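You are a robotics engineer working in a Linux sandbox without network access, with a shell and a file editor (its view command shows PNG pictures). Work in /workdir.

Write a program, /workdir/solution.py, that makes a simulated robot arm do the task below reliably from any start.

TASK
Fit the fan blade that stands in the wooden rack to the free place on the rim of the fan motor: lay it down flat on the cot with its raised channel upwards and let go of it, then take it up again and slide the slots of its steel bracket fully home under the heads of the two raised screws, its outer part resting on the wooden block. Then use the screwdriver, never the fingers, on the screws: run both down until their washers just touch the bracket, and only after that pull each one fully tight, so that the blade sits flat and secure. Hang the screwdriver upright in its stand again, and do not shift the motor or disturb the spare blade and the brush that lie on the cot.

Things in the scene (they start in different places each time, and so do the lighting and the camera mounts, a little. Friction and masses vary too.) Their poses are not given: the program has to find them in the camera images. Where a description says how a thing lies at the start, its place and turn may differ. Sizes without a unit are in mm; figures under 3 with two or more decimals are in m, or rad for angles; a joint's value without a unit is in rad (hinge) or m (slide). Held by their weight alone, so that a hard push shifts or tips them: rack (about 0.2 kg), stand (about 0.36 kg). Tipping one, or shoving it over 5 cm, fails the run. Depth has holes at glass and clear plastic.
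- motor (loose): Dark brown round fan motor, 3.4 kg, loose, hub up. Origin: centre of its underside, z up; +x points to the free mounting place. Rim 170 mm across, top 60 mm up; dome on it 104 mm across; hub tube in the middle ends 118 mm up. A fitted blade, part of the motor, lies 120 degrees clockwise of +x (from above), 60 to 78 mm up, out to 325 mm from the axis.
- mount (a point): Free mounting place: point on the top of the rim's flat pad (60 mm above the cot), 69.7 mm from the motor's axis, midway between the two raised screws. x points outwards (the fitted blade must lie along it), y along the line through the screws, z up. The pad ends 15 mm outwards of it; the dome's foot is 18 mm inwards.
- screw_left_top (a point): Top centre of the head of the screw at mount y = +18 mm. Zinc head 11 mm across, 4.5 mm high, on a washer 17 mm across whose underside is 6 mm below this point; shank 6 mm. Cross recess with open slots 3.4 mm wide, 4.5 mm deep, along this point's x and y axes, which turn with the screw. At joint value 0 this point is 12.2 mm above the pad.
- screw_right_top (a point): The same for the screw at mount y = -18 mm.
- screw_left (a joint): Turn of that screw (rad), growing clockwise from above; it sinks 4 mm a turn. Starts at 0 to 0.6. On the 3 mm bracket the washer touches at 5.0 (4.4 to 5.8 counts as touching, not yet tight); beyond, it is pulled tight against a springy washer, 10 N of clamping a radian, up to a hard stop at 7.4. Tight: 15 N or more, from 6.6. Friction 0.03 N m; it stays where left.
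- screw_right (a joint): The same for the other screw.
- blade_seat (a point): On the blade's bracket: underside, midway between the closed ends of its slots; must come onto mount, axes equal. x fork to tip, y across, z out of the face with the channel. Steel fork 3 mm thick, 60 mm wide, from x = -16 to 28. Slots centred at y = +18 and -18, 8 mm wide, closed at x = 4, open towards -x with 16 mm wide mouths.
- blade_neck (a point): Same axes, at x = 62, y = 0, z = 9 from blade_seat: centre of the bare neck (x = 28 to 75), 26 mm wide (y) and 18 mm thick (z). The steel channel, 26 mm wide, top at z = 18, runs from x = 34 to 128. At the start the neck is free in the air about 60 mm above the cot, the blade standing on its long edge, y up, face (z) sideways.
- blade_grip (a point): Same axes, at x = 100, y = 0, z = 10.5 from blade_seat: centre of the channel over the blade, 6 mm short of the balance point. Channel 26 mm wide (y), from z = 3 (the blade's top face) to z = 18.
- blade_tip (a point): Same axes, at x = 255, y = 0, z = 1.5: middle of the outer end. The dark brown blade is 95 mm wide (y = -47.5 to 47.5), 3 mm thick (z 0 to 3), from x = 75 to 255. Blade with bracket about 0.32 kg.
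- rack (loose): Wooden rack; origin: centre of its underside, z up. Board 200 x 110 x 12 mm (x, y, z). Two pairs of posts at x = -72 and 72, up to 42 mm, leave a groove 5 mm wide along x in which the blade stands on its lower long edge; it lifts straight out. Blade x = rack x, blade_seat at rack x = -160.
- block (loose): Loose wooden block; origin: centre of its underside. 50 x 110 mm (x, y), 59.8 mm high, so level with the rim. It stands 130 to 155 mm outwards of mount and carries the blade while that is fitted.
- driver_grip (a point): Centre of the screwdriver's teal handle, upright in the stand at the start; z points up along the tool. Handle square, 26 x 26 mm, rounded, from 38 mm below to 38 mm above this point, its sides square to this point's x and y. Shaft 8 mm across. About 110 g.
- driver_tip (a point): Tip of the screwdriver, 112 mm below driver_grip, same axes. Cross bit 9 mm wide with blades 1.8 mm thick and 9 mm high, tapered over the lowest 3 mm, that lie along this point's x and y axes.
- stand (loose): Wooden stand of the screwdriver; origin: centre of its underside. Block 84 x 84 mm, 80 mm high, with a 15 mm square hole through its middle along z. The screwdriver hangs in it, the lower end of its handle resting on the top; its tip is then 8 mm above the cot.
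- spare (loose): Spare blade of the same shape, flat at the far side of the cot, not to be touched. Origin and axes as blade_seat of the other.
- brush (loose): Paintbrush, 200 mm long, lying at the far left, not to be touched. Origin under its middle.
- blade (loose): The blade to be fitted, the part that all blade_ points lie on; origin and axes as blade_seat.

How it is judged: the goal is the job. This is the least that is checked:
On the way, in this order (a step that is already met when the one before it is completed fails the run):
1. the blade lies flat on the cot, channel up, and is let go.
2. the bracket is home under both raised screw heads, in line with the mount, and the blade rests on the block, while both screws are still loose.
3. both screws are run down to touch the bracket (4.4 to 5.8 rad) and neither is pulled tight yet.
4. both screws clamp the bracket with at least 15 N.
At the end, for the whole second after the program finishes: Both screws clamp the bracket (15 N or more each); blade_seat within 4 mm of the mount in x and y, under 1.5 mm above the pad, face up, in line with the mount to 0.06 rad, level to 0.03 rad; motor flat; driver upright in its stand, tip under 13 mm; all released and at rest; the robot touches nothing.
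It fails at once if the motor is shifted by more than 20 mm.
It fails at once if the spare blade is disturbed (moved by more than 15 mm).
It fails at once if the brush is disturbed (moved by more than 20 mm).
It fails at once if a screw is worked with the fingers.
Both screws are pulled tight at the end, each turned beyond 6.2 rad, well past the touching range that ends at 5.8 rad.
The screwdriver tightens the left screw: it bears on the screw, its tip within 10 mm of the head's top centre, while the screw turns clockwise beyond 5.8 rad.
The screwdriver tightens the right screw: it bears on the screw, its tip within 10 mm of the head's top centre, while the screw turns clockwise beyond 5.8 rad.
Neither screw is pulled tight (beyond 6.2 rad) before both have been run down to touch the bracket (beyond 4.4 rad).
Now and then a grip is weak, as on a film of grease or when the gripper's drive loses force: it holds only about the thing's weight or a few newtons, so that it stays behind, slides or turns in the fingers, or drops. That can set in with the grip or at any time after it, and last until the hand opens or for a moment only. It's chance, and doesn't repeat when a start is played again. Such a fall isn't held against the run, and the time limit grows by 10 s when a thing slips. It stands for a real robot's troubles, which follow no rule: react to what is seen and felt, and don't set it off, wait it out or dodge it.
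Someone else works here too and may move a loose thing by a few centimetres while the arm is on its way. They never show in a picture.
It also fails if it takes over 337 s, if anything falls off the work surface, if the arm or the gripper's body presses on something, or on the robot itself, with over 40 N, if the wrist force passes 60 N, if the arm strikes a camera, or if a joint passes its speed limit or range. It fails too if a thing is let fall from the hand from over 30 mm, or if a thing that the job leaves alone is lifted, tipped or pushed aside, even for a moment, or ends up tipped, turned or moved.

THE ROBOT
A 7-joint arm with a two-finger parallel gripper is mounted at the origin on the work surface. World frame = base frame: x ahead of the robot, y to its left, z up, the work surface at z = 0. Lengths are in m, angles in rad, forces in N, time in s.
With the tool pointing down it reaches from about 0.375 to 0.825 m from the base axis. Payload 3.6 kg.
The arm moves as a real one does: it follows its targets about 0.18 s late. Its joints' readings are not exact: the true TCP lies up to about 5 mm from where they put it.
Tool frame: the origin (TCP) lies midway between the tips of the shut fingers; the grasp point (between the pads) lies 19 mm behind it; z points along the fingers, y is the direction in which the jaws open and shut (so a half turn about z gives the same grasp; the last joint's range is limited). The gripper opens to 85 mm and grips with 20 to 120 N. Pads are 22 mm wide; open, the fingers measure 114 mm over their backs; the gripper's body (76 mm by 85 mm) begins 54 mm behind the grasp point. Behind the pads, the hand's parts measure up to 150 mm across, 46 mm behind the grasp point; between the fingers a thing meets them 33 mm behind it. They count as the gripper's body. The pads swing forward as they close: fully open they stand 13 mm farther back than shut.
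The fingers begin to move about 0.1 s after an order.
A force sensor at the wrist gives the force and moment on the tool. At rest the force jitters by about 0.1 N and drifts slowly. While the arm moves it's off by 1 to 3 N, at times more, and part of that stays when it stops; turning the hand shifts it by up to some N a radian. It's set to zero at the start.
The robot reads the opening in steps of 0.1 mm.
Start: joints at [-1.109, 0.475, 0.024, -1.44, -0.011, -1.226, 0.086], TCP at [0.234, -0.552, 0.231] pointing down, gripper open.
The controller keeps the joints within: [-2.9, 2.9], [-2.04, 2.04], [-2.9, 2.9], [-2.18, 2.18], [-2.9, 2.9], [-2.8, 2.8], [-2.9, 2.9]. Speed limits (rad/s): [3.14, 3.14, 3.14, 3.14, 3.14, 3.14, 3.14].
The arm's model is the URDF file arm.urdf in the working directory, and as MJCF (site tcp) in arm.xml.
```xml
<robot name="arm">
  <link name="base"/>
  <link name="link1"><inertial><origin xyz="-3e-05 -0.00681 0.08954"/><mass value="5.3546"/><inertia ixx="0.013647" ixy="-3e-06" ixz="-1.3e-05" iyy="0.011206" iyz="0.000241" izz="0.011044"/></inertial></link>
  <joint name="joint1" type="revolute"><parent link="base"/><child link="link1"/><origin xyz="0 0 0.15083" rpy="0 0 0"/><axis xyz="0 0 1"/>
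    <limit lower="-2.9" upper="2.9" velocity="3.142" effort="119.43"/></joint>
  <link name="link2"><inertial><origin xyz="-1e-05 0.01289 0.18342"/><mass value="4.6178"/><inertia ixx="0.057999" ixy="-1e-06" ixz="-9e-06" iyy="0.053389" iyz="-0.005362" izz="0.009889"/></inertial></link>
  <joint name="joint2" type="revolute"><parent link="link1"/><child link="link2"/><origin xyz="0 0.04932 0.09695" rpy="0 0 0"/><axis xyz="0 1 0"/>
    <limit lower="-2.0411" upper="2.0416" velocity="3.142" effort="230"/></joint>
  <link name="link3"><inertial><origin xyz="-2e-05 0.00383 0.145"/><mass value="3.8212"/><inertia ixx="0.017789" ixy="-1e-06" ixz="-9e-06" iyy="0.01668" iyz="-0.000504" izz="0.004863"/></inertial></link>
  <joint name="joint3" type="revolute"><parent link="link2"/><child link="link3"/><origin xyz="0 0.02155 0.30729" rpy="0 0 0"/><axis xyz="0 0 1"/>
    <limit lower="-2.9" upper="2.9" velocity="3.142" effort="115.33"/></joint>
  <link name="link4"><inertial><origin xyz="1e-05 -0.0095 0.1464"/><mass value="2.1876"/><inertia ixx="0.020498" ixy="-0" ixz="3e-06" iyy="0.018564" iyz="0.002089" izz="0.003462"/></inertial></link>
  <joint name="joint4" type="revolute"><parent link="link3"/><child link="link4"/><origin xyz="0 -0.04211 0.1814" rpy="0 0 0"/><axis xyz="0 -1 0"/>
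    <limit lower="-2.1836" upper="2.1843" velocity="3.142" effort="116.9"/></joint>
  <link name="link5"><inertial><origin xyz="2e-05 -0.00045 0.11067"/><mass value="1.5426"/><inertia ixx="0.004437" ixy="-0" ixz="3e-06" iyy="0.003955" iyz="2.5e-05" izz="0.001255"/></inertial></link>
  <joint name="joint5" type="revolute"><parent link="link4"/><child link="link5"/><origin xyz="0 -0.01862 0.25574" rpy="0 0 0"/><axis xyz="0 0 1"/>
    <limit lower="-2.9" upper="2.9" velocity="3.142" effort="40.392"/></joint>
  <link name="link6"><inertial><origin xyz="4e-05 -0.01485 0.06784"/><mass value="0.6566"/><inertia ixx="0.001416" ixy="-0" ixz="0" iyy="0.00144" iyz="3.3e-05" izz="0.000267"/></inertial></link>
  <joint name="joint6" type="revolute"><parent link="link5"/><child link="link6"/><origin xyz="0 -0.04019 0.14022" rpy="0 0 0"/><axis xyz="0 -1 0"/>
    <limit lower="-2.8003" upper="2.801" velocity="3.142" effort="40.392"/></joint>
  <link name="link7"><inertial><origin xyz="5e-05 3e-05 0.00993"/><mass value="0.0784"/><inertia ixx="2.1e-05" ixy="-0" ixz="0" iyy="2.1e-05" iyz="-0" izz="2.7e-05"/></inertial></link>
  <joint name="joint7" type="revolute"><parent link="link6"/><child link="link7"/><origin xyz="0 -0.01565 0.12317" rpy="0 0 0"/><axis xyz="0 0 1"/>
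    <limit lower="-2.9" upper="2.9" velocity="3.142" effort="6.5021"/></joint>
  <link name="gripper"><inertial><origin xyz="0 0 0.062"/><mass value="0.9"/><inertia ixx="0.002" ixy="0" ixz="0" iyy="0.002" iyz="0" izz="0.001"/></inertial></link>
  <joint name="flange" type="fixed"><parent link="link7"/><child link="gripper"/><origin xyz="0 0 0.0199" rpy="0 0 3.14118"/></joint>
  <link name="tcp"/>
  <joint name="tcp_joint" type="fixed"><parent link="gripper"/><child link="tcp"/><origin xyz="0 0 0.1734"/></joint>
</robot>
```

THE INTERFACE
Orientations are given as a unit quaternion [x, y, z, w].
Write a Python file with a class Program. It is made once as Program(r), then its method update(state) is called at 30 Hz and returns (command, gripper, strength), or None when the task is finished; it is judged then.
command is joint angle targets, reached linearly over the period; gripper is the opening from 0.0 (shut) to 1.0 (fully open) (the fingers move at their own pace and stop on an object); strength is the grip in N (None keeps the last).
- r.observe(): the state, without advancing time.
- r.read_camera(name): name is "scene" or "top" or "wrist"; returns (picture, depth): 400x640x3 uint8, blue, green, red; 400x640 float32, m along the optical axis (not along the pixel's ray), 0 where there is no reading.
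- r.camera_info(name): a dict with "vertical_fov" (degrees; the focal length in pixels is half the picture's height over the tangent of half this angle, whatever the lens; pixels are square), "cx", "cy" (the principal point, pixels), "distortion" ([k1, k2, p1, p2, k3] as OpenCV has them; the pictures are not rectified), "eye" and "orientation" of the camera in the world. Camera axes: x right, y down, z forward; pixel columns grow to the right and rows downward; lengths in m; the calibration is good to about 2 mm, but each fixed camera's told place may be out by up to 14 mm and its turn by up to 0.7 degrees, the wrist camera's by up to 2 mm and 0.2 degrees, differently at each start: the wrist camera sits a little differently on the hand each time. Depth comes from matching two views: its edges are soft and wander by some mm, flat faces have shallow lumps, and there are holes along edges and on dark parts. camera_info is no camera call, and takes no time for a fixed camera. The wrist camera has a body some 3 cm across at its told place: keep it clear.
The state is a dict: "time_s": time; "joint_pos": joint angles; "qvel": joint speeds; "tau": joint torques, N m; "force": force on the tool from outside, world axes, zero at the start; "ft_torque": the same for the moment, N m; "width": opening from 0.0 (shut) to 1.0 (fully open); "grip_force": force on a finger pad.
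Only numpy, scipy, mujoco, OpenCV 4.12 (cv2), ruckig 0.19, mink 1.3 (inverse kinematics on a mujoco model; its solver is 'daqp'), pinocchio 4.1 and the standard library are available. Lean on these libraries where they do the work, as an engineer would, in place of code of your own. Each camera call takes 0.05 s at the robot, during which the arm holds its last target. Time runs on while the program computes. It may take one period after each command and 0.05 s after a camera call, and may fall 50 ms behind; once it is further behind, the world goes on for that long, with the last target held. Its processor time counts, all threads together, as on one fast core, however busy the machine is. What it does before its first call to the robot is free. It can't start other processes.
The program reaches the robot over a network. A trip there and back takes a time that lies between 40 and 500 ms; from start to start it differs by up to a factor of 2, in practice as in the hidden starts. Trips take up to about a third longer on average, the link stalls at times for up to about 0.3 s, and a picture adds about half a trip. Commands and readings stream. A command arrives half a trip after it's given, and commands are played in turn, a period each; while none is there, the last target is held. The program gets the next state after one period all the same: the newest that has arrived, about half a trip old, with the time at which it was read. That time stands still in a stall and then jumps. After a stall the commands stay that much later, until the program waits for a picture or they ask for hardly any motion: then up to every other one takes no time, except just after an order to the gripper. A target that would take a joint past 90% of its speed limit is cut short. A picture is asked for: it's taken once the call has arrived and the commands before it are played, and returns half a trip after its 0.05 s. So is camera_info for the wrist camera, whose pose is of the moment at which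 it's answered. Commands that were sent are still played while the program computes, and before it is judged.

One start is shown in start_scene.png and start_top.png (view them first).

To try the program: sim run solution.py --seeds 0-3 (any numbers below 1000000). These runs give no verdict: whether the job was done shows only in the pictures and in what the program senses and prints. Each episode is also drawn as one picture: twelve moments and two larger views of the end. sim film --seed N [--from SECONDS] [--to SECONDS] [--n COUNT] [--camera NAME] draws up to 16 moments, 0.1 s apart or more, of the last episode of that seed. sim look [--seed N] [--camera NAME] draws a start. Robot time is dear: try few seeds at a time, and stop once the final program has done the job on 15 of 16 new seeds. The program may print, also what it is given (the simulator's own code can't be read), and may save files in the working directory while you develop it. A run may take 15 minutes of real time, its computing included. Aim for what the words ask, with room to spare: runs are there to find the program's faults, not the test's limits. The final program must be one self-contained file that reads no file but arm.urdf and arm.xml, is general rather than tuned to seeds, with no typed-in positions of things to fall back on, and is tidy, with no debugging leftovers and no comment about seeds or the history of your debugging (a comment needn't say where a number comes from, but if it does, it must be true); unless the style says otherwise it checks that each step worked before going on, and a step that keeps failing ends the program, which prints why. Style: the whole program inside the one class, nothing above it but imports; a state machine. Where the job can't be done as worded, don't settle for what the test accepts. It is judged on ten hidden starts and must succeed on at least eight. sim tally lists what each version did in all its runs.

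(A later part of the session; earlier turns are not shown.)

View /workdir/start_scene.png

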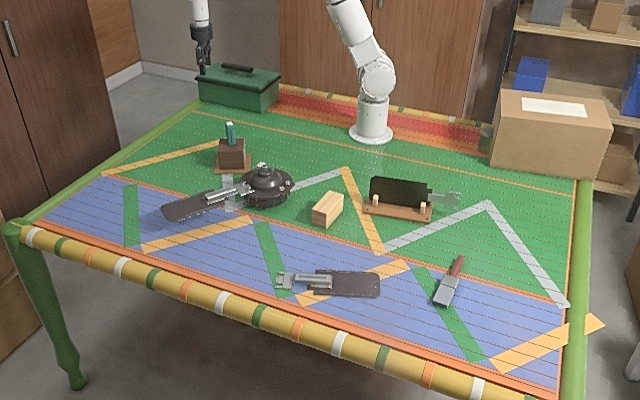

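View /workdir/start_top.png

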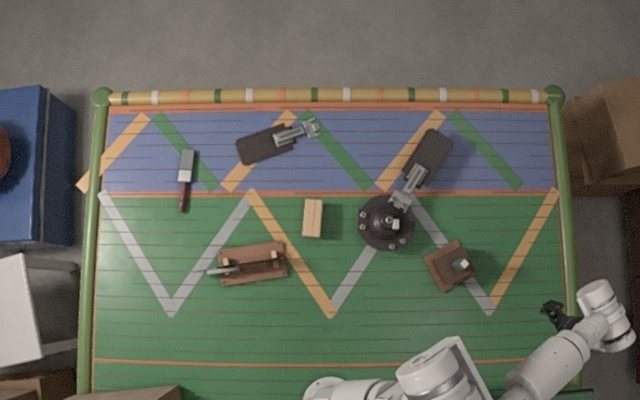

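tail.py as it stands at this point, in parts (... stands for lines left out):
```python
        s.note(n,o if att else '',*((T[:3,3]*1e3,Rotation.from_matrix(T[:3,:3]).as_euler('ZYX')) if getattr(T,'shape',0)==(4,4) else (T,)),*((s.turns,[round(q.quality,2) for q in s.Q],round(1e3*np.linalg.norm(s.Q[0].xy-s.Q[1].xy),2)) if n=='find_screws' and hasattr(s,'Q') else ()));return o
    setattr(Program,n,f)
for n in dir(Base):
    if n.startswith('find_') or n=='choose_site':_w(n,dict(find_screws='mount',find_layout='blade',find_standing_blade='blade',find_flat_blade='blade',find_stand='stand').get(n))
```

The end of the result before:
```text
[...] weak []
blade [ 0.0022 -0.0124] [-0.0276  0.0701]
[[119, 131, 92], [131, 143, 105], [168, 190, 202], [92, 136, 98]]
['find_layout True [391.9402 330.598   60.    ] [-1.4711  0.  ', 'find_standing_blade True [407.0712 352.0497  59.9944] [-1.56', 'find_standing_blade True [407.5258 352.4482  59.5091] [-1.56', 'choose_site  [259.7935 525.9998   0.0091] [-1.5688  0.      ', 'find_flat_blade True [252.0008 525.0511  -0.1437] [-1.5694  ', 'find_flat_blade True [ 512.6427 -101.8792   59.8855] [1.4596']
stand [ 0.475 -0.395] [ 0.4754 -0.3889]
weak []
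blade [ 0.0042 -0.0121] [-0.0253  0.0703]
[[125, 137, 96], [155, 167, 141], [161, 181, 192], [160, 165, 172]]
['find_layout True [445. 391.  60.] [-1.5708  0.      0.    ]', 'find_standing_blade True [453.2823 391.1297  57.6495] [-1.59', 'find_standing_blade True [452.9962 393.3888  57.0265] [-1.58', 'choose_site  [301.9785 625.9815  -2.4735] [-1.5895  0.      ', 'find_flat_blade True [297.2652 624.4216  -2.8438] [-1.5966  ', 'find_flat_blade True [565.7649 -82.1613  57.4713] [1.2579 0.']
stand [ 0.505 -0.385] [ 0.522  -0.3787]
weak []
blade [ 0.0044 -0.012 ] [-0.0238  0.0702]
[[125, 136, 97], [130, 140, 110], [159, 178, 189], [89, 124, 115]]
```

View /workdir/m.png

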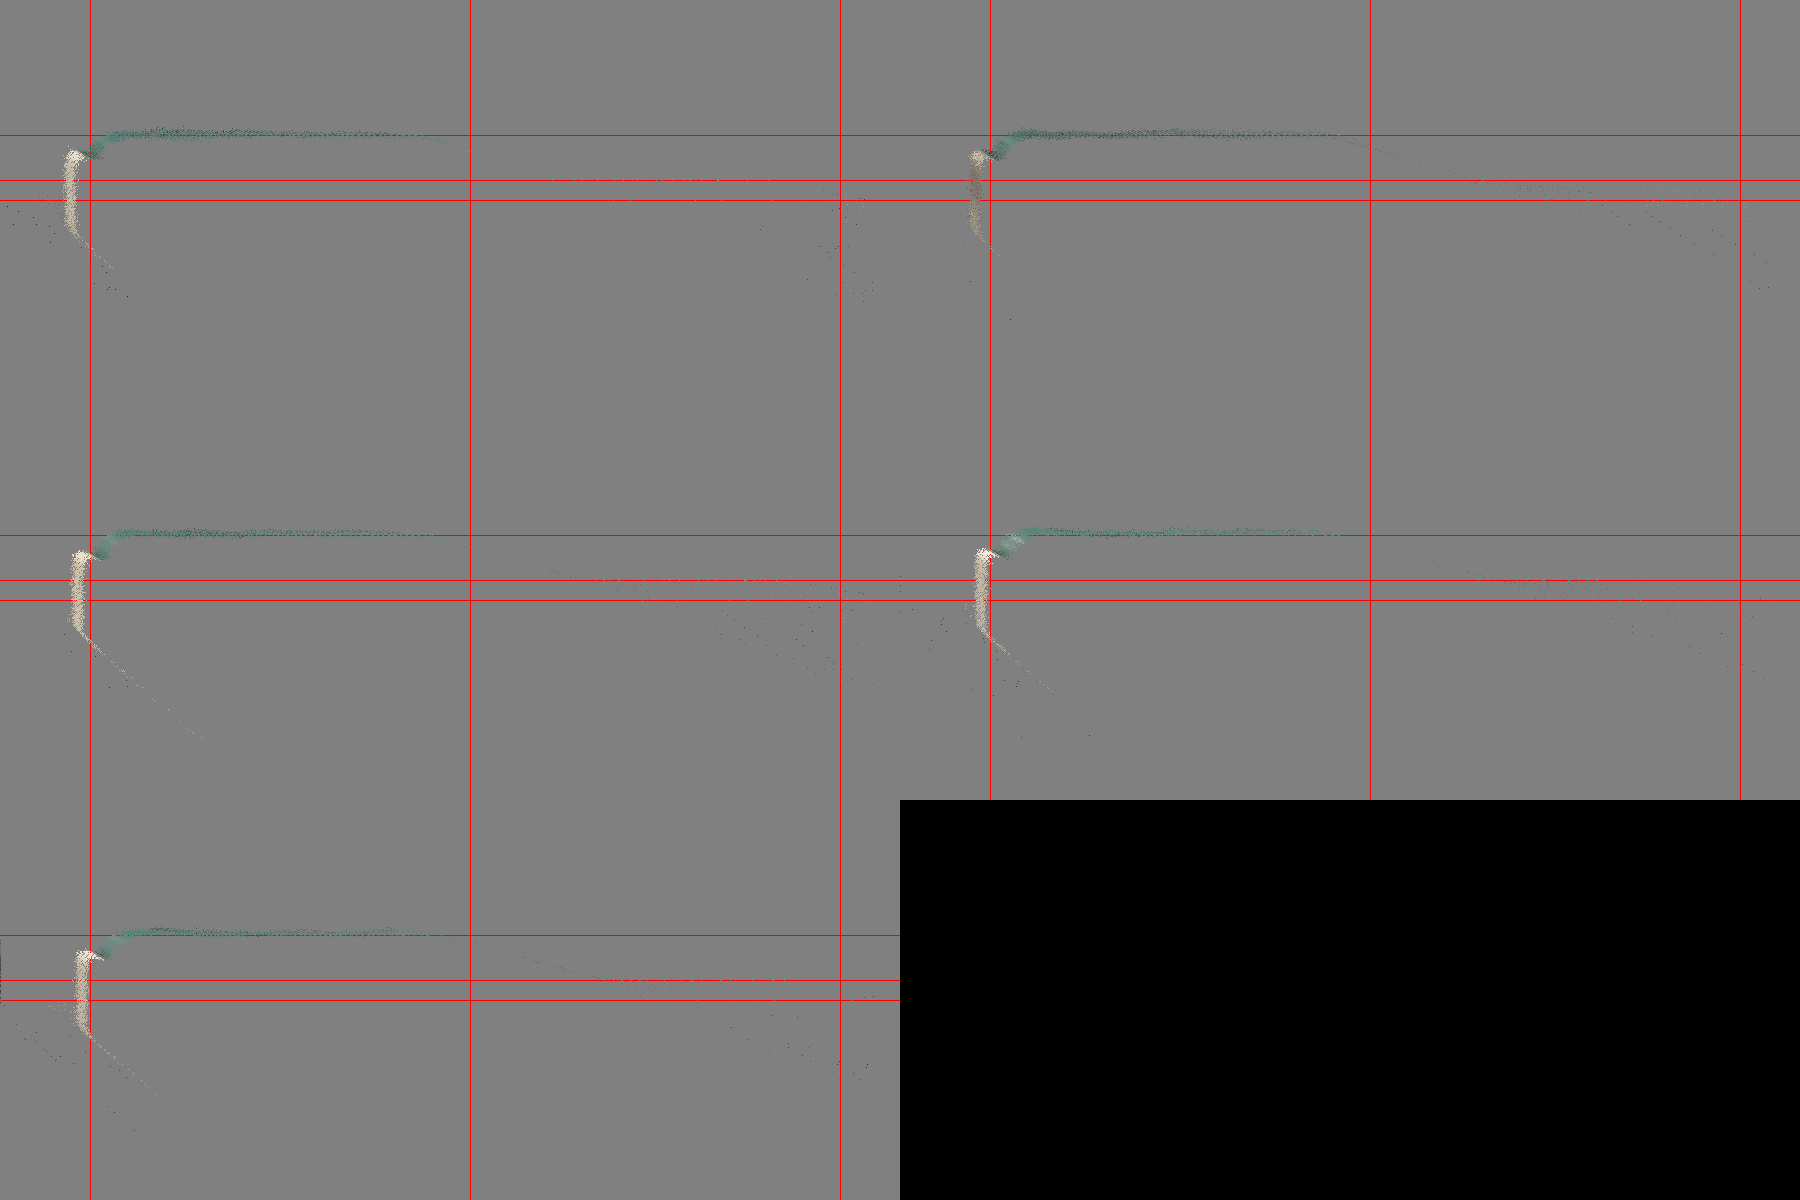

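```bash
cd /workdir; cp solution.py v1.py; cat > head.txt <<'E'
from collections import Counter, deque
from types import SimpleNamespace

import cv2
import mink
import mujoco
import numpy as np
import ruckig
from scipy import ndimage, optimize
from scipy.spatial.transform import Rotation


class Program:
    """Fits the fan blade to the motor and screws it down.

    A state machine: every state_* method is a generator that yields once per control period and
    returns the name of the next state. Poses are 4 x 4 matrices in the frame given by the joint
    readings; heights are measured from the cot as the same picture shows it. Units: m, rad, N, s.
    """

    PERIOD = 1 / 30
    MAX_TRIES = 4

    # Map of the cot
    CELL = 0.005
    GRID_HALF = 200

    # Arm and hand
    JAW_SPAN = 0.085
    GRIP = 65.0
    CRUISE_HEIGHT = 0.23
    WRIST_RANGE = 2.8
    FEEL_SPEED = 0.004  # a touch is felt about half a second late, and the arm is stiff
    FRICTION_LAG = np.array([0, 0.0065, 0, 0.004, 0, 0.001, 0])  # a joint's lag when it reverses

    # Blade and rack
    BLADE_WIDTH = 0.095
    BLADE_THICKNESS = 0.003
    BALANCE_X = 0.106
    CHANNEL_X = 0.081
    CHANNEL_LENGTH = 0.094
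    CHANNEL_WIDTH = 0.026
    CHANNEL_TOP = 0.018
    RACK_BOARD = 0.012
    PINCH_DEPTH = 0.019
    LEAN = np.radians(33)  # flat enough for the blade not to skid, steep enough for the hand to clear the cot
    SLIDE_START = 0.028  # the fork's tips are over the pad but short of the washers

    # Motor and screws
    MOUNT_RADIUS = 0.0697
    PAD_HEIGHT = 0.060
    SCREW_Y = (0.018, -0.018)
    SCREW_TOP = 0.0122
    RECESS_DEPTH = 0.0045
    SINK_PER_RAD = 0.004 / (2 * np.pi)
    TOUCH_TURN = 5.05
    TIGHT_GOAL = 6.95
    TIGHT_ENOUGH = 6.7
    FREE_LAG = 0.32  # how far a free-running screw trails the bit
    TIGHT_LAG = 0.78  # the same in a tightening pull

    # Screwdriver and stand
    STAND_HEIGHT = 0.080
    HANDLE_WIDTH = 0.026
    HANDLE_TO_TIP = 0.112
    CAP_HEIGHT = 0.160
    HANGING_TIP = 0.008
    TIP_REACH = 0.108

    def __init__(self, r):
        self.robot = r
        model = mujoco.MjModel.from_xml_path("arm.xml")
        self.arm = mink.Configuration(model)
        self.tcp_task = mink.FrameTask("tcp", "site", position_cost=1.0, orientation_cost=0.5)
        self.elbow_task = mink.PostureTask(model, cost=[0, 0, 0.005, 0, 0, 0, 0])
        self.elbow_task.set_target(np.zeros(7))
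        self.limits = [mink.ConfigurationLimit(model, min_distance_from_limits=0.03)]

        self.readings = deque(maxlen=10)
        self.command = None
        self.opening = self.JAW_SPAN
        self.force_zero = np.zeros(3)
        self.tries = Counter()
        self.machine = self.run("survey")

        self.lenses = {}
        self.camera_in_hand = None
        self.occupied = self.towering = self.other_blades = None
        self.mount = self.stand = self.site = None
        self.blade = self.blade_in_hand = None
        self.tip_in_hand = self.tip_as_seen = None
        self.laid_flat = False
        self.turns = np.full(2, 0.3)
        self.screw = 0

    # ------------------------------------------------------------------ state machine

    def update(self, state):
        self.readings.append(state)
        if self.command is None:
            self.command = np.array(state["joint_pos"])
        try:
            next(self.machine)
        except StopIteration:
            return None
        return self.command.copy(), self.opening / self.JAW_SPAN, self.GRIP

    def run(self, state):
        try:
            while state != "done":
                self.say(state)
                state = yield from getattr(self, "state_" + state)()
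            self.say(f"done: blade fitted, screws at {self.turns[0]:.2f} and {self.turns[1]:.2f} rad, "
                     "screwdriver in its stand")
        except RuntimeError as reason:
            self.say(f"gave up in {state}: {reason}")

    def retry(self, reason, state):
        """Names the state that deals with a failure; ends the program if it keeps coming back."""
        self.tries[reason] += 1
        if self.tries[reason] >= self.MAX_TRIES:
            raise RuntimeError(f"{reason} ({self.MAX_TRIES} times)")
        self.say(reason)
        return state

    def say(self, text):
        print(f"[{self.readings[-1]['time_s']:5.1f} s] {text}")

    # ------------------------------------------------------------------ states: getting ready

    def state_survey(self):
        """Gets the rough layout from the top camera."""
        yield from self.wait(0.4)
        self.lenses = {name: self.robot.camera_info(name) for name in ("top", "wrist")}
        self.camera_in_hand = np.linalg.inv(self.hand()) @ self.told_pose("wrist")
        if not self.find_layout(self.take_view("top")):
            return self.retry("motor, stand or rack not seen from above", "survey")
        return "calibrate"

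    def state_calibrate(self):
        """Sees the screws from opposite sides, which gives the wrist camera's offset on the hand."""
        yaw = self.yaw_of(self.mount)
        seen = []
        for height, heading in ((0.20, yaw + np.pi), (0.16, yaw + np.pi), (0.16, yaw)):
            above = seen[0] if seen else self.mount[:2, 3]
            yield from self.travel(self.down(above, height, heading))
            view = yield from self.look()
            self.mount[2, 3] = view.cot(above) + self.PAD_HEIGHT
            if not self.find_screws(view):
                return self.retry("the raised screws are not in sight", "calibrate")
            seen.append(self.mount[:2, 3].copy())
        error = np.append((seen[2] - seen[1]) / 2, 0)
        if np.linalg.norm(error) > 0.006:
            return self.retry("the two views of the screws disagree", "calibrate")
        self.camera_in_hand[:3, 3] -= view.hand[:3, :3].T @ error
        self.mount[:3, 3] -= error
        return "take_from_rack"

    # ------------------------------------------------------------------ states: blade

    def state_take_from_rack(self):
        """Pinches the standing blade's upper edge over its balance point and tests the grip."""
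        self.opening = self.JAW_SPAN
        for height in (0.27, 0.14):
            yaw = self.easiest_yaw(self.blade[:2, 3], self.yaw_of(self.blade), np.pi)
            yield from self.travel(self.down(self.at(self.blade, 0.12)[:2], height, yaw))
            view = yield from self.look()
            if not self.find_standing_blade(view):
                return self.retry("the blade is not in sight in the rack", "search_blade")
        pinch = self.at(self.blade, self.BALANCE_X, self.BLADE_WIDTH / 2 - self.PINCH_DEPTH,
                        self.BLADE_THICKNESS / 2)
        grasp = self.down(pinch[:2], pinch[2], yaw + self.wrap(self.yaw_of(self.blade) - yaw, np.pi))
        self.blade_in_hand = np.linalg.inv(grasp) @ self.blade
        self.site = self.choose_site()
        if not (yield from self.pick(grasp, 0.06, 0.035, self.BLADE_THICKNESS, 2.0)):
            return self.retry("the blade did not come out of the rack", "take_from_rack")
        return "carry_to_site"

    def state_carry_to_site(self):
        """Lifts the blade out and stands it on the cot on its lower edge, leaning channel up."""
        leaning = self.leaning(self.site, self.LEAN) @ np.linalg.inv(self.blade_in_hand)
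        way = (self.raised(self.target(), 0.06), self.raised(leaning, 0.08), self.raised(leaning, 0.009))
        if not (yield from self.carry(way, self.BLADE_THICKNESS)):
            return self.blade_lost()
        yield from self.tare()
        touch = yield from self.feel(self.raised(leaning, -0.006), 1.2)
        if not self.holds(self.BLADE_THICKNESS):
            return self.blade_lost()
        if touch is None:
            return self.retry("the blade's edge did not meet the cot", "carry_to_site")
        return "lay_down"

    def state_lay_down(self):
        """Opens the hand, lowers the blade's upper edge on the lower finger and tips it off."""
        leaning = self.leaning(self.site, self.LEAN)
        start = leaning @ np.linalg.inv(self.blade_in_hand)
        upwards = start[:3, 1] * np.sign(start[2, 1])
        for self.opening in np.linspace(self.BLADE_THICKNESS, self.JAW_SPAN, 54):
            to_tcp = upwards * self.opening / 2 + start[:3, 2] * self.pad_setback(self.opening)
            opened = self.shifted(start, to_tcp - upwards * self.BLADE_THICKNESS / 2)
            yield from self.step(opened)

        edge = (self.BALANCE_X, self.BLADE_WIDTH / 2)
        lowest = np.arcsin((self.PINCH_DEPTH * np.sin(self.LEAN) + 0.011) / self.BLADE_WIDTH)
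        for share in self.profile(0.8, 2.0):
            lowered = self.leaning(self.site, self.LEAN + share * (lowest - self.LEAN))
            yield from self.step(self.shifted(opened, self.at(lowered, *edge) - self.at(leaning, *edge)))

        fingertip = self.frame(self.target()[:3, 3] - to_tcp, self.yaw_of(self.site))
        hand_on_fingertip = np.linalg.inv(fingertip) @ self.target()
        for share in self.profile(0.6, 1.5):
            steeper = self.frame((0, 0.02 * share ** 2, -0.003 * share), roll=share * (np.radians(80) - self.LEAN))
            yield from self.step(fingertip @ steeper @ hand_on_fingertip)
        yield from self.rise(0.07)
        self.blade = self.site
        return "take_by_channel"

    def state_search_blade(self):
        """Looks from high up for a blade that is not where it should be."""
        self.opening = self.JAW_SPAN
        for view_pose in self.search_poses(self.at(self.blade, self.BALANCE_X)):
            yield from self.travel(view_pose)
            view = yield from self.look()
            if not self.laid_flat and self.find_standing_blade(view):
                return "take_from_rack"
            if self.find_lying_blade(view):
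                return "take_by_channel"
        raise RuntimeError("the blade is neither in the rack nor lying channel up nearby")

    def state_take_by_channel(self):
        """Checks that the blade lies channel up, then grips it at its balance point."""
        self.opening = self.JAW_SPAN
        hand_on_blade = self.down((self.BALANCE_X - 0.002, 0), 0.006, np.pi)
        for height in (0.12, 0.05):
            yield from self.travel(self.backed(self.blade @ hand_on_blade, height))
            view = yield from self.look()
            if not self.find_lying_blade(view):
                return self.retry("the blade does not lie where it should", "search_blade")
        middle = self.at(self.blade, self.BALANCE_X)
        self.laid_flat |= middle[2] - view.cot(middle[:2]) < 0.002
        self.blade_in_hand = np.linalg.inv(hand_on_blade)
        x, y, z = self.seat_offset()[:3, 3]
        under_washers = x < self.SLIDE_START - 0.002 and np.hypot(x, y) < 0.03 and z < 0.005
        lift = 0.0 if under_washers else 0.01
        if not (yield from self.pick(self.blade @ hand_on_blade, 0.055, 0.025, self.CHANNEL_WIDTH, 2.0, lift)):
            return self.retry("the blade did not come up with the hand", "take_by_channel")
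        if under_washers:
            drawn_out = self.shifted(self.target(), (self.SLIDE_START - x) * self.blade[:3, 0])
            yield from self.lift_off(0.002)
            yield from self.move(self.raised(drawn_out, 0.002), 0.012)
            yield from self.lift_off(0.01)
        return "carry_to_mount" if self.laid_flat else "put_on_cot"

    def state_put_on_cot(self):
        """Lays down flat a blade that fell on to something before it had lain on the cot."""
        lying = self.site @ np.linalg.inv(self.blade_in_hand)
        way = (self.raised(self.target(), 0.06), self.raised(lying, 0.09), self.raised(lying, 0.008))
        if not (yield from self.carry(way, self.CHANNEL_WIDTH)):
            return self.blade_lost()
        yield from self.tare()
        yield from self.feel(self.raised(lying, -0.005), 1.5)
        yield from self.let_go(0.055, 0.05)
        self.blade = self.site
        return "take_by_channel"

    def state_carry_to_mount(self):
        """Brings the fork beside the screws for a fresh look at them and at the blade in the hand."""
        beside = self.hand_for_seat(0.04, 0.075, 0.045)
        way = (self.raised(self.target(), max(beside[2, 3] - self.target()[2, 3], 0.03)), beside,
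               self.hand_for_seat(-0.025, 0.075, 0.045))
        if not (yield from self.carry(way, self.CHANNEL_WIDTH)):
            return self.blade_lost()
        view = yield from self.look()
        if not self.find_blade_in_hand(view):
            return self.retry("the blade is not in sight in the hand", "carry_to_mount")
        if not self.find_screws(view):
            yield from self.rise(0.18)
            if not self.find_screws((yield from self.look())):
                return self.retry("the raised screws are not in sight", "carry_to_mount")
        way = (self.hand_for_seat(self.SLIDE_START, 0, 0.035), self.hand_for_seat(self.SLIDE_START, 0, 0.006))
        if not (yield from self.carry(way, self.CHANNEL_WIDTH)):
            return self.blade_lost()
        return "slide_home"

    def state_slide_home(self):
        """Feels for the pad's height, slides the fork in between pad and washers, and lets go."""
        start = self.SLIDE_START
        self.find_blade_in_hand((yield from self.look()))
        yield from self.move(self.hand_for_seat(start, 0, 0.006), 0.02, 0.2)
        yield from self.tare()
        touch = yield from self.feel(self.hand_for_seat(start, 0, -0.004), 1.5)
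        if touch is not None and self.firm(self.CHANNEL_WIDTH):
            level = touch[2, 3] - self.hand_for_seat(start, 0, 0)[2, 3] + 0.0015
            yield from self.lift_off(0.006)
            yield from self.settle()
            for x in (start + 0.001, start - 0.002):
                yield from self.move(self.hand_for_seat(x, 0, level), 0.01)
                yield from self.settle()
            yield from self.tare()

            def blocked():
                return self.force() @ self.mount[:3, 0] > 3

            if not (yield from self.move(self.hand_for_seat(0.003, 0, level), 0.008, until=blocked)):
                yield from self.move(self.hand_for_seat(-0.007, 0, level), 0.0025, until=blocked)
            stop = self.hand()
            yield from self.move(stop, 0.02)
            yield from self.feel(self.raised(stop, -0.005), 1.5)
        yield from self.let_go(0.05, 0.04)
        return "check_fit"

    def state_check_fit(self):
        """Checks in a picture that the blade lies home under the washers, level and in line."""
        self.opening = self.JAW_SPAN
        yield from self.travel(self.down(self.at(self.mount, 0.055, -0.005)[:2], 0.16, self.yaw_of(self.mount)))
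        view = yield from self.look()
        self.blade = self.mount
        screws_in_sight = self.find_screws(view)
        if not self.find_lying_blade(view):
            return self.retry("the blade is not in sight on the motor", "check_fit" if self.tight() else "search_blade")
        offset = self.seat_offset()
        x, y, z = np.abs(offset[:3, 3])
        slack = 1.5 if self.tight() else 1.0
        fitted = (screws_in_sight and x < 0.002 * slack and y < 0.0026 * slack and z < 0.0025
                  and abs(self.yaw_of(offset)) < 0.033 * slack and np.linalg.norm(offset[:2, 2]) < 0.03)
        if self.tight():
            return "done" if fitted else self.retry("the tightened blade is out of place", "check_fit")
        return "take_driver" if fitted else self.retry("the bracket is not home", "take_by_channel")

    def blade_lost(self):
        self.blade = self.hand() @ self.blade_in_hand
        return self.retry("the blade slipped out of the fingers", "search_blade")

    # ------------------------------------------------------------------ states: screws

    def state_take_driver(self):
        """Checks that the screwdriver hangs in its stand; takes it out unless the screws are tight."""
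        self.opening = self.JAW_SPAN
        handle = self.stand
        for height in (0.25, 0.19):
            yaw = self.easiest_yaw(handle[:2, 3], self.yaw_of(handle), np.pi / 2)
            yield from self.travel(self.down(handle[:2, 3], height, yaw))
            view = yield from self.look()
            if not self.find_stand(view):
                return self.retry("the stand is not in sight", "take_driver")
            handle = self.find_hanging_driver(view)
            if handle is None:
                return self.retry("the screwdriver does not hang in its stand", "search_driver")
            if self.tight():
                return "check_fit"
        self.tip_in_hand = self.frame((0, 0, self.TIP_REACH))
        grasp = self.hand_for_tip((*handle[:2, 3], self.stand[2, 3] + self.HANGING_TIP),
                                  yaw + self.wrap(self.yaw_of(handle) - yaw, np.pi / 2))
        if not (yield from self.pick(grasp, 0.07, 0.055, self.HANDLE_WIDTH, 0.4)):
            return self.retry("the screwdriver did not come up with the hand", "take_driver")
        self.tip_as_seen = self.find_driver_in_hand((yield from self.look()))
        if self.tip_as_seen is None or (np.abs(self.tip_as_seen - self.tip_in_hand)[:3, 3] > 0.005).any():
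            yield from self.feel(grasp, 1.5)
            yield from self.let_go(0.07, 0.07)
            return self.retry("the screwdriver sits askew in the fingers", "take_driver")
        return "carry_driver"

    def state_carry_driver(self):
        """Carries the screwdriver over the motor and gauges its length by touching the bracket."""
        yaw = self.yaw_of(self.mount)
        spot = self.at(self.mount, 0.004, 0, self.BLADE_THICKNESS)
        way = (self.raised(self.target(), 0.125), self.raised(self.hand_for_tip(spot, yaw), 0.08),
               self.raised(self.hand_for_tip(spot, yaw), 0.045))
        if not (yield from self.carry(way, self.HANDLE_WIDTH)):
            return self.driver_slipped()
        view = yield from self.look()
        if not self.driver_unmoved(view):
            return self.driver_slipped()
        if not self.find_screws(view):
            return self.retry("the screws are not in sight", "carry_driver")
        on_bracket = self.hand_for_tip(self.at(self.mount, 0.004, 0, self.BLADE_THICKNESS), yaw)
        yield from self.move(self.raised(on_bracket, 0.005), 0.08)
        yield from self.tare()
        touch = yield from self.feel(self.raised(on_bracket, -0.006), 2.0)
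        yield from self.lift_off(0.022)
        if touch is None:
            return self.driver_slipped()
        self.tip_in_hand[2, 3] += touch[2, 3] - on_bracket[2, 3]
        return "inspect_screws"

    def state_inspect_screws(self):
        """Reads both screws' turns from a picture and decides what comes next."""
        yield from self.move(self.hand_for_tip(self.at(self.mount, z=0.030), self.yaw_of(self.mount)), spin=2.2)
        view = yield from self.look()
        screws_in_sight = self.find_screws(view)
        if not self.driver_unmoved(view):
            return self.driver_slipped()
        if not screws_in_sight:
            return self.retry("the screws are not in sight", "inspect_screws")
        self.say(f"screws at {self.turns[0]:.2f} and {self.turns[1]:.2f} rad")
        for enough, state in ((self.TOUCH_TURN - 0.15, "run_down"), (self.TIGHT_ENOUGH, "tighten")):
            if self.turns.min() < enough:
                self.screw = int(np.argmax(self.turns < enough))
                return state
        return "hang_driver"

    def state_run_down(self):
        """Turns the screw until its washer touches, or as far as the wrist allows."""
        before = self.turns[self.screw]
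        wanted = self.TOUCH_TURN - before + self.FREE_LAG
        if not (yield from self.seat_bit(wanted)):
            return self.retry("the bit did not enter the recess", "inspect_screws")
        start, seated = self.target(), self.hand()
        stroke = min(wanted, self.WRIST_RANGE - self.command[6])
        for share in self.profile(1.4 / stroke, 4.0 / stroke):
            turned = max(share * stroke - self.FREE_LAG, 0)
            yield from self.step(start @ self.frame((0, 0, turned * self.SINK_PER_RAD), share * stroke))
            if not (self.firm(self.HANDLE_WIDTH) and 0.5 < self.force()[2] < 25):
                break
        yield from self.wait(0.3)
        yield from self.twist(-self.FREE_LAG, 1.5)
        yield from self.wait(0.2)
        sunk = (seated[2, 3] - self.hand()[2, 3]) / self.SINK_PER_RAD
        yield from self.lift_off(0.022)
        self.turns[self.screw] += min(turned - 0.2, sunk + 0.4)
        if share < 0.99 or sunk < turned - 1.0:
            return self.retry("the screw did not follow the bit", "inspect_screws")
        return "inspect_screws"

    def state_tighten(self):
        """Pulls the screw tight in short, brisk pulls: under a steady turn the bit jumps out too early."""
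        before = self.turns[self.screw]
        self.tries["tighten", self.screw] += 1
        if self.tries["tighten", self.screw] > self.MAX_TRIES:
            raise RuntimeError(f"a screw does not get tight: it stays at {before:.2f} rad")
        if not (yield from self.seat_bit(self.TIGHT_GOAL - before + self.TIGHT_LAG)):
            return self.retry("the bit did not enter the recess", "inspect_screws")
        yield from self.rise(-0.001, 0.006)
        wrist_at_zero = self.command[6] - before
        for turn in np.arange(max(before, 6.25), self.TIGHT_GOAL + 0.01, 0.05):
            yield from self.twist(wrist_at_zero + turn + self.TIGHT_LAG - self.command[6], 2.5)
            yield from self.wait(0.1)
            yield from self.twist(0.1 - self.TIGHT_LAG, 2.5)
            yield from self.wait(0.1)
            if not self.firm(self.HANDLE_WIDTH):
                break
        yield from self.lift_off(0.024)
        self.turns[self.screw] = turn - 0.45  # a jumping bit leaves the screw behind, never ahead
        return "inspect_screws"

    def seat_bit(self, stroke):
        """Sets the bit in the recess, leaving the wrist room for the stroke. Returns whether it went in."""
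        top = self.screw_top(self.screw)
        ideal = np.arctan2(top[1], top[0]) + min(stroke / 2, self.WRIST_RANGE - np.pi / 4)
        cross = self.yaw_of(self.mount) - self.turns[self.screw]
        entry = self.hand_for_tip(top, ideal + self.wrap(cross - ideal, np.pi / 2))
        yield from self.move(self.raised(entry, 0.012), spin=2.2)
        yield from self.move(self.raised(entry, 0.002), 0.04)
        yield from self.tare()
        touch = yield from self.feel(self.raised(entry, -0.008), 2.5, 0.003)
        yield from self.wait(0.5)
        if touch is not None and abs(entry[2, 3] - touch[2, 3] - self.RECESS_DEPTH) < 0.0012:
            return True
        yield from self.lift_off(0.022)
        return False

    def driver_slipped(self):
        if self.holds(self.HANDLE_WIDTH, 0.012):
            return self.retry("the screwdriver slipped in the fingers", "hang_driver")
        return self.retry("the screwdriver fell", "search_driver")

    def state_hang_driver(self):
        """Carries the screwdriver to the stand and lowers it until its handle rests on the top."""
        tip_height = (self.target() @ self.tip_in_hand)[2, 3]
        way = (self.raised(self.target(), max(0.145 - tip_height, 0.01)), self.hand_for_stand_view())
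        if not (yield from self.carry(way, self.HANDLE_WIDTH)):
            return self.driver_slipped()
        view = yield from self.look()
        self.driver_unmoved(view)
        if not self.find_stand(view):
            return self.retry("the stand is not in sight", "hang_driver")
        mouth = self.hand_for_stand_mouth()
        yield from self.move(self.raised(mouth, 0.03))
        for dx, dy in ((0, 0), (1, 0), (-1, 0), (0, 1), (0, -1)):
            aim = self.shifted(mouth, (mouth @ self.tip_in_hand)[:3, :2] @ (0.005 * dx, 0.005 * dy))
            yield from self.move(self.raised(aim, 0.005), 0.08)
            yield from self.tare()
            if (yield from self.feel(self.raised(aim, -0.008), 1.5, 0.006)) is None:
                break
            yield from self.lift_off(0.008)
        else:
            return self.retry("the tip does not find the stand's hole", "hang_driver")
        if not self.driver_unmoved((yield from self.look()), firmly=False):
            yield from self.lift_off(0.02)
            return self.driver_slipped()
        drop = self.STAND_HEIGHT - self.HANGING_TIP
        yield from self.move(self.raised(aim, 0.007 - drop), 0.05, until=lambda: self.force()[2] > 6)
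        yield from self.feel(self.raised(aim, -0.005 - drop), 2.0, 0.005)
        yield from self.let_go(0.07, 0.07)
        return "take_driver"

    def state_search_driver(self):
        """Finds a fallen screwdriver and picks it up by the handle, to be hung in the stand again."""
        self.opening = self.JAW_SPAN
        for view_pose in self.search_poses(self.hand()[:3, 3]):
            yield from self.travel(view_pose)
            view = yield from self.look()
            if self.find_stand(view) and self.find_hanging_driver(view) is not None:
                return "take_driver"
            grasp = self.find_lying_driver(view)
            if grasp is not None:
                break
        else:
            raise RuntimeError("the screwdriver is neither in its stand nor lying nearby")
        yield from self.travel(self.backed(grasp, 0.13))
        grasp = self.find_lying_driver((yield from self.look()))
        if grasp is None or not (yield from self.pick(grasp, 0.042, 0.10, self.HANDLE_WIDTH, 0.4, speed=0.008)):
            return self.retry("the fallen screwdriver could not be picked up", "search_driver")
        self.tip_in_hand = self.frame((-self.HANDLE_TO_TIP - 0.012, 0, -0.008), pitch=-np.pi / 2)
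        self.tip_as_seen = self.tip_in_hand.copy()
        yield from self.rise(0.27 - self.target()[2, 3])
        return "hang_driver"

    # ------------------------------------------------------------------ handling

    def pick(self, grasp, opening, approach, thickness, weight, lift=0.01, speed=0.03):
        """Grips at a pose and lifts a little. Unless the grip is firm and bears the weight, lets go again."""
        self.opening = opening
        yield from self.move(self.backed(grasp, approach))
        yield from self.tare()
        if not (yield from self.move(grasp, speed, until=lambda: self.force()[2] > 4)):
            yield from self.settle()
            yield from self.close()
            if self.firm(thickness):
                if not lift:
                    return True
                yield from self.lift_off(lift)
                yield from self.settle()
                if self.firm(thickness) and self.force()[2] < -weight:
                    return True
                if self.holds(thickness):
                    yield from self.feel(grasp, 1.0)
            yield from self.let_go(opening, approach)
        else:
            yield from self.move(self.backed(grasp, approach + 0.02))
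        return False

    def close(self):
        self.opening = 0.0
        start = self.gap()
        for _ in range(round(3 / self.PERIOD)):
            yield
            steady = np.ptp([reading["width"] for reading in self.readings]) < 0.003
            if steady and self.gap() < start - 0.003 and not self.stalled():
                return

    def let_go(self, opening, distance):
        """Opens the fingers and backs the hand away."""
        self.opening = opening
        for _ in range(round(3 / self.PERIOD)):
            yield
            if self.gap() > opening - 0.004:
                break
        yield from self.move(self.backed(self.target(), distance))

    def carry(self, poses, thickness):
        """Moves through the poses; stops and returns False if the thing in the fingers is lost."""
        def lost():
            return not self.holds(thickness, 0.012)

        for pose in poses:
            if (yield from self.move(pose, until=lost)):
                return False
        yield from self.settle()
        return not lost()

    # ------------------------------------------------------------------ task geometry

    def tight(self):
        return self.turns.min() >= self.TIGHT_ENOUGH

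    def seat_offset(self):
        return np.linalg.inv(self.mount) @ self.blade

    def hand_for_seat(self, x, y, z):
        """Hand pose that puts the held blade's seat at this offset from the mount."""
        return self.mount @ self.frame((x, y, z)) @ np.linalg.inv(self.blade_in_hand)

    def hand_for_tip(self, point, yaw):
        """Hand pose that holds the screwdriver upright with its tip on a point."""
        return self.down(point[:2], point[2], yaw) @ np.linalg.inv(self.tip_in_hand)

    def hand_for_stand_mouth(self):
        """Hand pose with the tip at the stand's hole; a slanting hand keeps away from the motor."""
        mouth = self.at(self.stand, z=self.STAND_HEIGHT)
        if self.tip_in_hand[2, 2] > 0.9:
            return self.hand_for_tip(mouth, self.easiest_yaw(mouth, self.yaw_of(self.stand), np.pi / 2))
        poses = [self.hand_for_tip(mouth, yaw) for yaw in np.radians(np.arange(0, 360, 15))]
        for pose in sorted(poses, key=lambda pose: pose[:3, 2] @ (mouth - self.mount[:3, 3])):
            if self.reachable(pose) and self.reachable(self.backed(pose, 0.15)):
                return pose
        raise RuntimeError("the stand is out of reach with the screwdriver held this way")

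    def hand_for_stand_view(self):
        """Hand pose, the tip clear of the motor's hub, from which the stand's whole top is in sight."""
        pose = self.raised(self.hand_for_stand_mouth(), 0.065)
        back = -0.04 * pose[:3, 0] if self.tip_in_hand[2, 2] > 0.9 else -0.22 * pose[:3, 2]
        return self.shifted(pose, back * (1, 1, 0))

    def screw_top(self, index):
        """Top centre of a screw's head; once the washer bears, it sinks at less than half the rate."""
        turn = min(self.turns[index], 0.6 * self.TOUCH_TURN + 0.4 * self.turns[index])
        return self.at(self.mount, 0, self.SCREW_Y[index], self.SCREW_TOP - turn * self.SINK_PER_RAD)

    def search_poses(self, place):
        """Poses for a wide look at a place and to either side of it."""
        radius, bearing = np.clip(np.hypot(*place[:2]), 0.45, 0.65), np.arctan2(place[1], place[0])
        return [self.frame(yaw=bearing + aside) @ self.down((radius, 0), 0.30, 0) for aside in (0, 0.3, -0.3)]

E
python3 - <<'E'
from ed import *
s=open('solution.py').read();open('solution.py','w').write(open('head.txt').read()+s[s.index('    def leaning(self'):])
setdef('grip','');setdef('release','')
s=open('solution.py').read().replace('self.CHANNEL_SIZE[0]','self.CHANNEL_LENGTH');open('solution.py','w').write(s)
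rep("""perception

    CELL = 0.005
    GRID_HALF = 200
""","perception\n")
rep("self.BLADE_WIDTH / 2 - 0.012","self.BLADE_WIDTH / 2 - self.RACK_BOARD")
rep("""        self.towering = unseen | (height > 0.10)
""","""        self.towering = unseen | (height > 0.10)
        self.other_blades = ndimage.binary_opening(dark & (colour[..., 0] > 0.72 * colour[..., 2]), iterations=5)
""")
setdef('holds','''
    def holds(self, thickness, extra=0.002):
        """Whether the fingers have stopped on a thing of this thickness; the pads give a little."""
        return max(thickness - 0.0045, 0.0004) < self.gap() < thickness + extra

    def firm(self, thickness):
        return self.holds(thickness) and self.mean("grip_force") > 0.55 * self.GRIP

    def driver_unmoved(self, view, firmly=True):
        """Whether the screwdriver sits in the hand as before; if not, takes note of how it sits now."""
        seen = self.find_driver_in_hand(view)
        if seen is None:
            return False
        if np.linalg.norm(seen[:3, 3] - self.tip_as_seen[:3, 3]) > 0.002:
            self.tip_in_hand, self.tip_as_seen = seen, seen.copy()
            return False
        return not firmly or self.firm(self.HANDLE_WIDTH)
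''')
setdef('feel','''
    def feel(self, goal, force, speed=FEEL_SPEED):
        """Lowers the hand until something pushes back; returns the pose there, or None."""
        def pushed():
            return self.force()[2] > force

        stopped = yield from self.move(goal, speed, until=pushed)
        for _ in range(round(0.7 / self.PERIOD)):
            if stopped or pushed():
                return self.hand()
            yield
        return None

    def twist(self, angle, rate):
        """Turns the last joint alone, clockwise from above, at a steady rate."""
        end = self.command + np.eye(7)[6] * angle
        for self.command in np.linspace(self.command, end, int(abs(angle) / rate / self.PERIOD) + 2)[1:]:
            yield
''')
setdef('travel','''
    def travel(self, goal):
        """Moves the empty hand, above everything on the cot unless the goal is close by."""
        start = self.target()
        if np.linalg.norm(goal[:3, 3] - start[:3, 3]) > 0.13:
            if start[2, 3] < self.CRUISE_HEIGHT - 0.035:
                yield from self.rise(self.CRUISE_HEIGHT - start[2, 3])
            if goal[2, 3] < self.CRUISE_HEIGHT - 0.035:
                yield from self.move(self.raised(goal, self.CRUISE_HEIGHT - goal[2, 3]))
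        yield from self.move(goal)
''')
rep("while until and self.stalled():","while until and speed < 0.1 and self.stalled():")
rep("np.array([self.yaw_of(pose) for pose in ends])","np.array([self.heading(pose) for pose in ends])")
rep("twist = self.wrap(bearing - self.yaw_of(pose))","twist = self.wrap(bearing - self.heading(pose))")
rep('''    def easiest_yaw(''','''    def backed(self, hand, distance):
        return hand @ self.frame((0, 0, -distance))

    def easiest_yaw(''')
rep('''    @staticmethod
    def wrap(''','''    @staticmethod
    def heading(hand):
        """The hand's yaw once it is swung to point down by the shortest way."""
        return np.arctan2(hand[1, 0] + hand[0, 1], hand[0, 0] - hand[1, 1])

    @staticmethod
    def wrap(''')
setdef('find_flat_blade','''
    def planes(self, view, mask, count):
        """Frames, z upwards, of the largest flat faces among the masked pixels (RANSAC)."""
        random = np.random.default_rng(0)
        points = view.points[mask & np.isfinite(view.height)]
        points = points[::1 + len(points) // 3000]
        for _ in range(count):
            if len(points) < 100:
                return
            a, b, c = random.choice(points, (3, 400))
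            normals = np.cross(b - a, c - a) + (0, 0, 1e-12)
            normals /= np.linalg.norm(normals, axis=1, keepdims=True)
            on_face = np.abs(points @ normals.T - (a * normals).sum(1)) < 0.0015
            best = on_face[:, (on_face.sum(0) * (np.abs(normals[:, 2]) > 0.75)).argmax()]
            centre = points[best].mean(0)
            normal = np.linalg.eigh(np.cov(points[best].T))[1][:, 0]
            face = self.frame(centre)
            face[:3, :3] = Rotation.align_vectors(normal * np.sign(normal[2]), (0, 0, 1))[0].as_matrix()
            yield face
            points = points[np.abs((points - centre) @ normal) > 0.004]

    def find_lying_blade(self, view):
        """Finds the blade lying channel up, level or not, by its brown plate and the channel on it."""
        red = view.picture[..., 2]
        brown = (red > 0.92 * view.picture.max(-1)) & (view.picture[..., 0] > 0.55 * red)
        near = np.linalg.norm(view.points[..., :2] - self.at(self.blade, self.BALANCE_X)[:2], axis=-1) < 0.35
        middle = self.at(self.blade, self.CHANNEL_X)[:2]
        levels = [self.frame((*middle, view.cot(middle) + z)) for z in (0, self.PAD_HEIGHT)]
        aloft = brown & near & (view.height > 0.004) & (self.seen_from(view.hand, view.points)[..., 2] > 0.005)
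        slopes = (self.backed(face, self.BLADE_THICKNESS) for face in self.planes(view, aloft, 6))
        for undersides in (levels, slopes):
            for underside in undersides:
                blade = self.blade_on_plane(view, underside, brown, near)
                if blade is not None:
                    self.blade = blade
                    return True
        return False

    def blade_on_plane(self, view, underside, brown, near):
        """Pose of the loose blade if its underside lies in this plane, else None."""
        local = self.seen_from(underside, view.points)
        for blob in self.blobs(near & (np.abs(local[..., 2] - self.CHANNEL_TOP) < 0.005), 500):
            centre, yaw, size = self.rectangle(blob, local)
            if abs(size[0] - self.CHANNEL_LENGTH) > 0.010 or abs(size[1] - self.CHANNEL_WIDTH) > 0.007:
                continue
            options = []
            for direction in (yaw, yaw + np.pi):
                blade = underside @ self.frame((*centre, 0), direction) @ self.frame((-self.CHANNEL_X, 0, 0))
                x, y, z = np.moveaxis(self.seen_from(blade, view.points), -1, 0)
                plate = (np.abs(x - 0.17) < 0.075) & (np.abs(np.abs(y) - 0.034) < 0.007) & (z < 0.03)
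                flush = brown & (np.abs(z - self.BLADE_THICKNESS) < 0.003)
                options.append(((plate & flush).sum() / (plate.sum() + 100), blade))
            share, blade = max(options, key=lambda option: option[0])
            spine = np.array([self.at(blade, x, y)[:2] for x in (0.16, 0.19, 0.22) for y in (-0.02, 0.02)])
            if share > 0.45 and self.other_blades[self.cell_of(spine)].mean() < 0.6:
                return blade
        return None

    def find_blade_in_hand(self, view):
        """Checks how the channel sits between the fingers, and takes note if it has slipped."""
        x, y, z = np.moveaxis(self.seen_from(view.hand @ self.blade_in_hand, view.points), -1, 0)
        strip = (np.abs(y) < 0.008) & (np.abs(z - self.CHANNEL_TOP) < 0.025)
        top = strip & (np.abs(x - self.CHANNEL_X) < 0.036)
        if top.sum() < 500:
            return False
        (x0, z0), along = self.line(np.c_[x[top], z[top]], (1, 0))
        moved = self.frame((x0, 0, z0), pitch=-np.arctan2(along[1], along[0]))
        local = self.seen_from(moved, np.c_[x[strip], y[strip], z[strip]])
        near_end = np.percentile(local[np.abs(local[:, 2]) < 0.004, 0], 0.5)
        moved = moved @ self.frame((near_end - self.CHANNEL_X + self.CHANNEL_LENGTH / 2, 0, -self.CHANNEL_TOP))
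        if abs(along[1]) > 0.012 or np.abs(moved[:3, 3]).max() > 0.0035:
            self.blade_in_hand = self.blade_in_hand @ moved
            self.say("the blade has shifted in the fingers")
        return True
''')
rep('''    def find_layout(self''','''    @staticmethod
    def line(points, forwards):
        """A point on the line through 2-D points, and its direction on the side of `forwards`."""
        fit = cv2.fitLine((points * 1000).astype(np.float32), cv2.DIST_HUBER, 0.5, 0.01, 0.001)[:, 0]
        return fit[2:] / 1000, fit[:2] * np.copysign(1, fit[:2] @ forwards)

    def find_layout(self''')
rep('''        dx, dy = cv2.fitLine((ridge * 1000).astype(np.float32), cv2.DIST_L1, 0, 0.01, 0.01)[:2, 0]
        sign = 1 if (ridge.mean(0) - densest) @ (dx, dy) > 0 else -1
        self.blade = self.frame((*densest, 0.06), np.arctan2(sign * dy, sign * dx)) @ self.frame((-self.CHANNEL_X, 0, 0))
''','''        _, (dx, dy) = self.line(ridge, ridge.mean(0) - densest)
        self.blade = self.frame((*densest, 0.06), np.arctan2(dy, dx)) @ self.frame((-self.CHANNEL_X, 0, 0))
''')
rep('''    @staticmethod
    def yaw_of(''','''    @staticmethod
    def seen_from(pose, points):
        return (points - pose[:3, 3]) @ pose[:3, :3]

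    @staticmethod
    def yaw_of(''')
setdef('find_handle','''
    @staticmethod
    def teal(view):
        blue, green, red = np.moveaxis(cv2.blur(view.picture, (3, 3)).astype(float), -1, 0)
        return (blue > 1.08 * red) & (green > 1.12 * red) & (blue > 0.79 * green) & (blue < 1.08 * green)

    def find_hanging_driver(self, view):
        """Pose of the pale cap of the handle that hangs in the stand, or None."""
        near = np.linalg.norm(view.points[..., :2] - self.stand[:2, 3], axis=-1) < 0.03
        top = ndimage.binary_closing(near & (np.abs(view.height - self.CAP_HEIGHT) < 0.008), iterations=2)
        if top.sum() < 300:
            return None
        red = view.picture[..., 2]
        pale = ndimage.binary_dilation(top, iterations=6) & (red > 0.75 * np.percentile(red[top], 80))
        for blob in self.blobs(pale & ~self.teal(view), 200):
            z = np.nanmedian(view.points[blob][:, 2]) - 0.001
            centre, yaw, size = self.rectangle(blob, self.on_level(view, ..., z))
            if size[0] < 0.03 and size[0] - size[1] < 0.003:
                return self.frame((*centre, z), yaw)
        return None

    def find_driver_in_hand(self, view):
        """Pose of the tip in the hand (z from handle to tip), from the handle's near face; or None."""
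        local = self.seen_from(view.hand, view.points)
        between = (np.abs(local[..., 1]) < 0.007) & (np.linalg.norm(local, axis=-1) < 0.075)
        face = local[between & self.teal(view)]
        if len(face) < 300:
            return None
        middle = np.ones(len(face), bool)
        for _ in range(3):
            (x, z), (dx, dz) = self.line(face[middle][:, ::2], self.tip_in_hand[:3:2, 2])
            on_face = self.frame((x, 0, z), pitch=np.arctan2(dx, dz))
            out, _, along = self.seen_from(on_face, face).T
            shoulder = np.percentile(along[np.abs(out) < 0.003], 1)
            middle = (np.abs(along - shoulder - 0.033) < 0.027) & (np.abs(out) < 0.003)
            if middle.sum() < 100:
                return None
        return on_face @ self.frame((-self.HANDLE_WIDTH / 2, 0, shoulder + 0.036 + self.HANDLE_TO_TIP))

    def find_lying_driver(self, view):
        """Grasp on the handle of a lying screwdriver, the camera on the side of its cap; or None."""
        below_hand = self.seen_from(view.hand, view.points)[..., 2] > 0.02
        for blob in self.blobs(self.teal(view) & (view.height > 0.012) & below_hand, 500):
            for face in self.planes(view, blob, 1):
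                local = self.seen_from(face, view.points)
                for top in self.blobs(blob & (np.abs(local[..., 2]) < 0.004), 400)[:1]:
                    centre, yaw, size = self.rectangle(top, local)
                    if abs(size[0] - 0.072) > 0.012 or abs(size[1] - 0.024) > 0.007:
                        continue
                    x, y, z = np.moveaxis(self.seen_from(self.frame((*centre, 0), yaw), local), -1, 0)
                    ends = (np.abs(y) < 0.008) & (np.abs(np.abs(x) - 0.040) < 0.004) & (np.abs(z + 0.004) < 0.004)
                    cap_side = np.sum(np.sign(x[ends]) * view.picture[ends][:, 2].astype(float) ** 2)
                    handle = face @ self.frame((*centre, 0), yaw + np.pi * (cap_side < 0))
                    return handle @ self.down((0.012, 0), -0.021, 0)
        return None
''')
rep("find_flat_blade='blade'","find_lying_blade='blade',find_blade_in_hand='blade_in_hand'","tail.py")
rep("    def fit_head","    def seat_offset(s):\n        o=super().seat_offset()\n        if abs(o[:3,3]).max()<.04:s.say(f'  seat {o[:3,3]*1e3} {s.yaw_of(o):.3f} motor {s.at(s.mount,-.0697)[:2]*1e3}')\n        return o\n    def fit_head","tail.py")
E
cat > t5.py <<'E'
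from u import *
import time,warnings
for n in range(5):
    D=load(n);p0,v=replay(D,0);p0.find_layout(v);o=[]
    for i,x in enumerate(D['V']):
        if i<6:continue
        w=[l[0]['width'] for l in D['L'] if l[0]['time_s']>=x['t']][0];p,v=replay(D,i);p.other_blades=p0.other_blades;p.say=print;t=time.time()
        if w>.35:
            if v.hand[1,3]>-.2:print(n,i,p.find_lying_blade(v),p.blade[:3,3],p.yaw_of(p.blade),time.time()-t)
            else:h=p.find_hanging_driver(v) if p.find_stand(v) else None;print('  h',None if h is None else (h[:3,3],p.wrap(p.yaw_of(h),np.pi/2)))
        elif not hasattr(p,'tip'):print(p.find_blade_in_hand(v))
        else:p.tip_in_hand=p.frame((0,0,.108));o.append(p.find_driver_in_hand(v)[:3:2,3]*1e3)
    print(np.array(o).T.round(1))
E
python3 t5.py
```

```text
0 6 True [ 0.2334  0.6445 -0.0031] -1.5920651841755409 0.03534531593322754
0 7 True [ 0.2163  0.6438 -0.0031] -1.5860492025509427 0.03113245964050293
True
0 9 False [ 0.2164  0.6438 -0.003 ] -1.5861063858562068 0.017902612686157227
  h (array([ 0.4671, -0.3524,  0.1564]), np.float64(-0.0009754184518060427))
  h (array([ 0.467 , -0.3524,  0.1569]), np.float64(-0.021013750453114266))
  h (array([ 0.4672, -0.3527,  0.1572]), np.float64(0.016819776193106484))
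  h (array([ 0.4666, -0.3521,  0.157 ]), np.float64(-0.10434139063286274))
[[ -1.7  -1.3  -0.4  -1.2  -0.8  -1.1  -1.2  -1.   -1.8  -1.3  -0.5  -0.4  -0.8  -1.1   0.3  -1.4  -0.6  -2.2  -1.7]
 [106.7 106.5 106.8 106.7 106.7 106.6 106.9 106.8 106.8 106.7 106.7 106.7 106.9 106.7 106.8 106.9 106.8 106.4 106.3]]
1 6 True [ 0.3064  0.5849 -0.0022] -1.6964938085814183 0.034531354904174805
True
1 8 False [ 0.3064  0.5849 -0.0022] -1.6961141986494879 0.049924612045288086
  h (array([ 0.4818, -0.3667,  0.1574]), np.float64(0.1922439959830533))
  h (array([ 0.4813, -0.367 ,  0.1573]), np.float64(0.2061769589170236))
  h (array([ 0.481 , -0.3673,  0.1574]), np.float64(0.22015145080847232))
Traceback (most recent call last):
  File "/workdir/t5.py", line 12, in <module>
    else:p.tip_in_hand=p.frame((0,0,.108));o.append(p.find_driver_in_hand(v)[:3:2,3]*1e3)
                                                    ~~~~~~~~~~~~~~~~~~~~~~~~^^^^^^^^
TypeError: 'NoneType' object is not subscriptable
```

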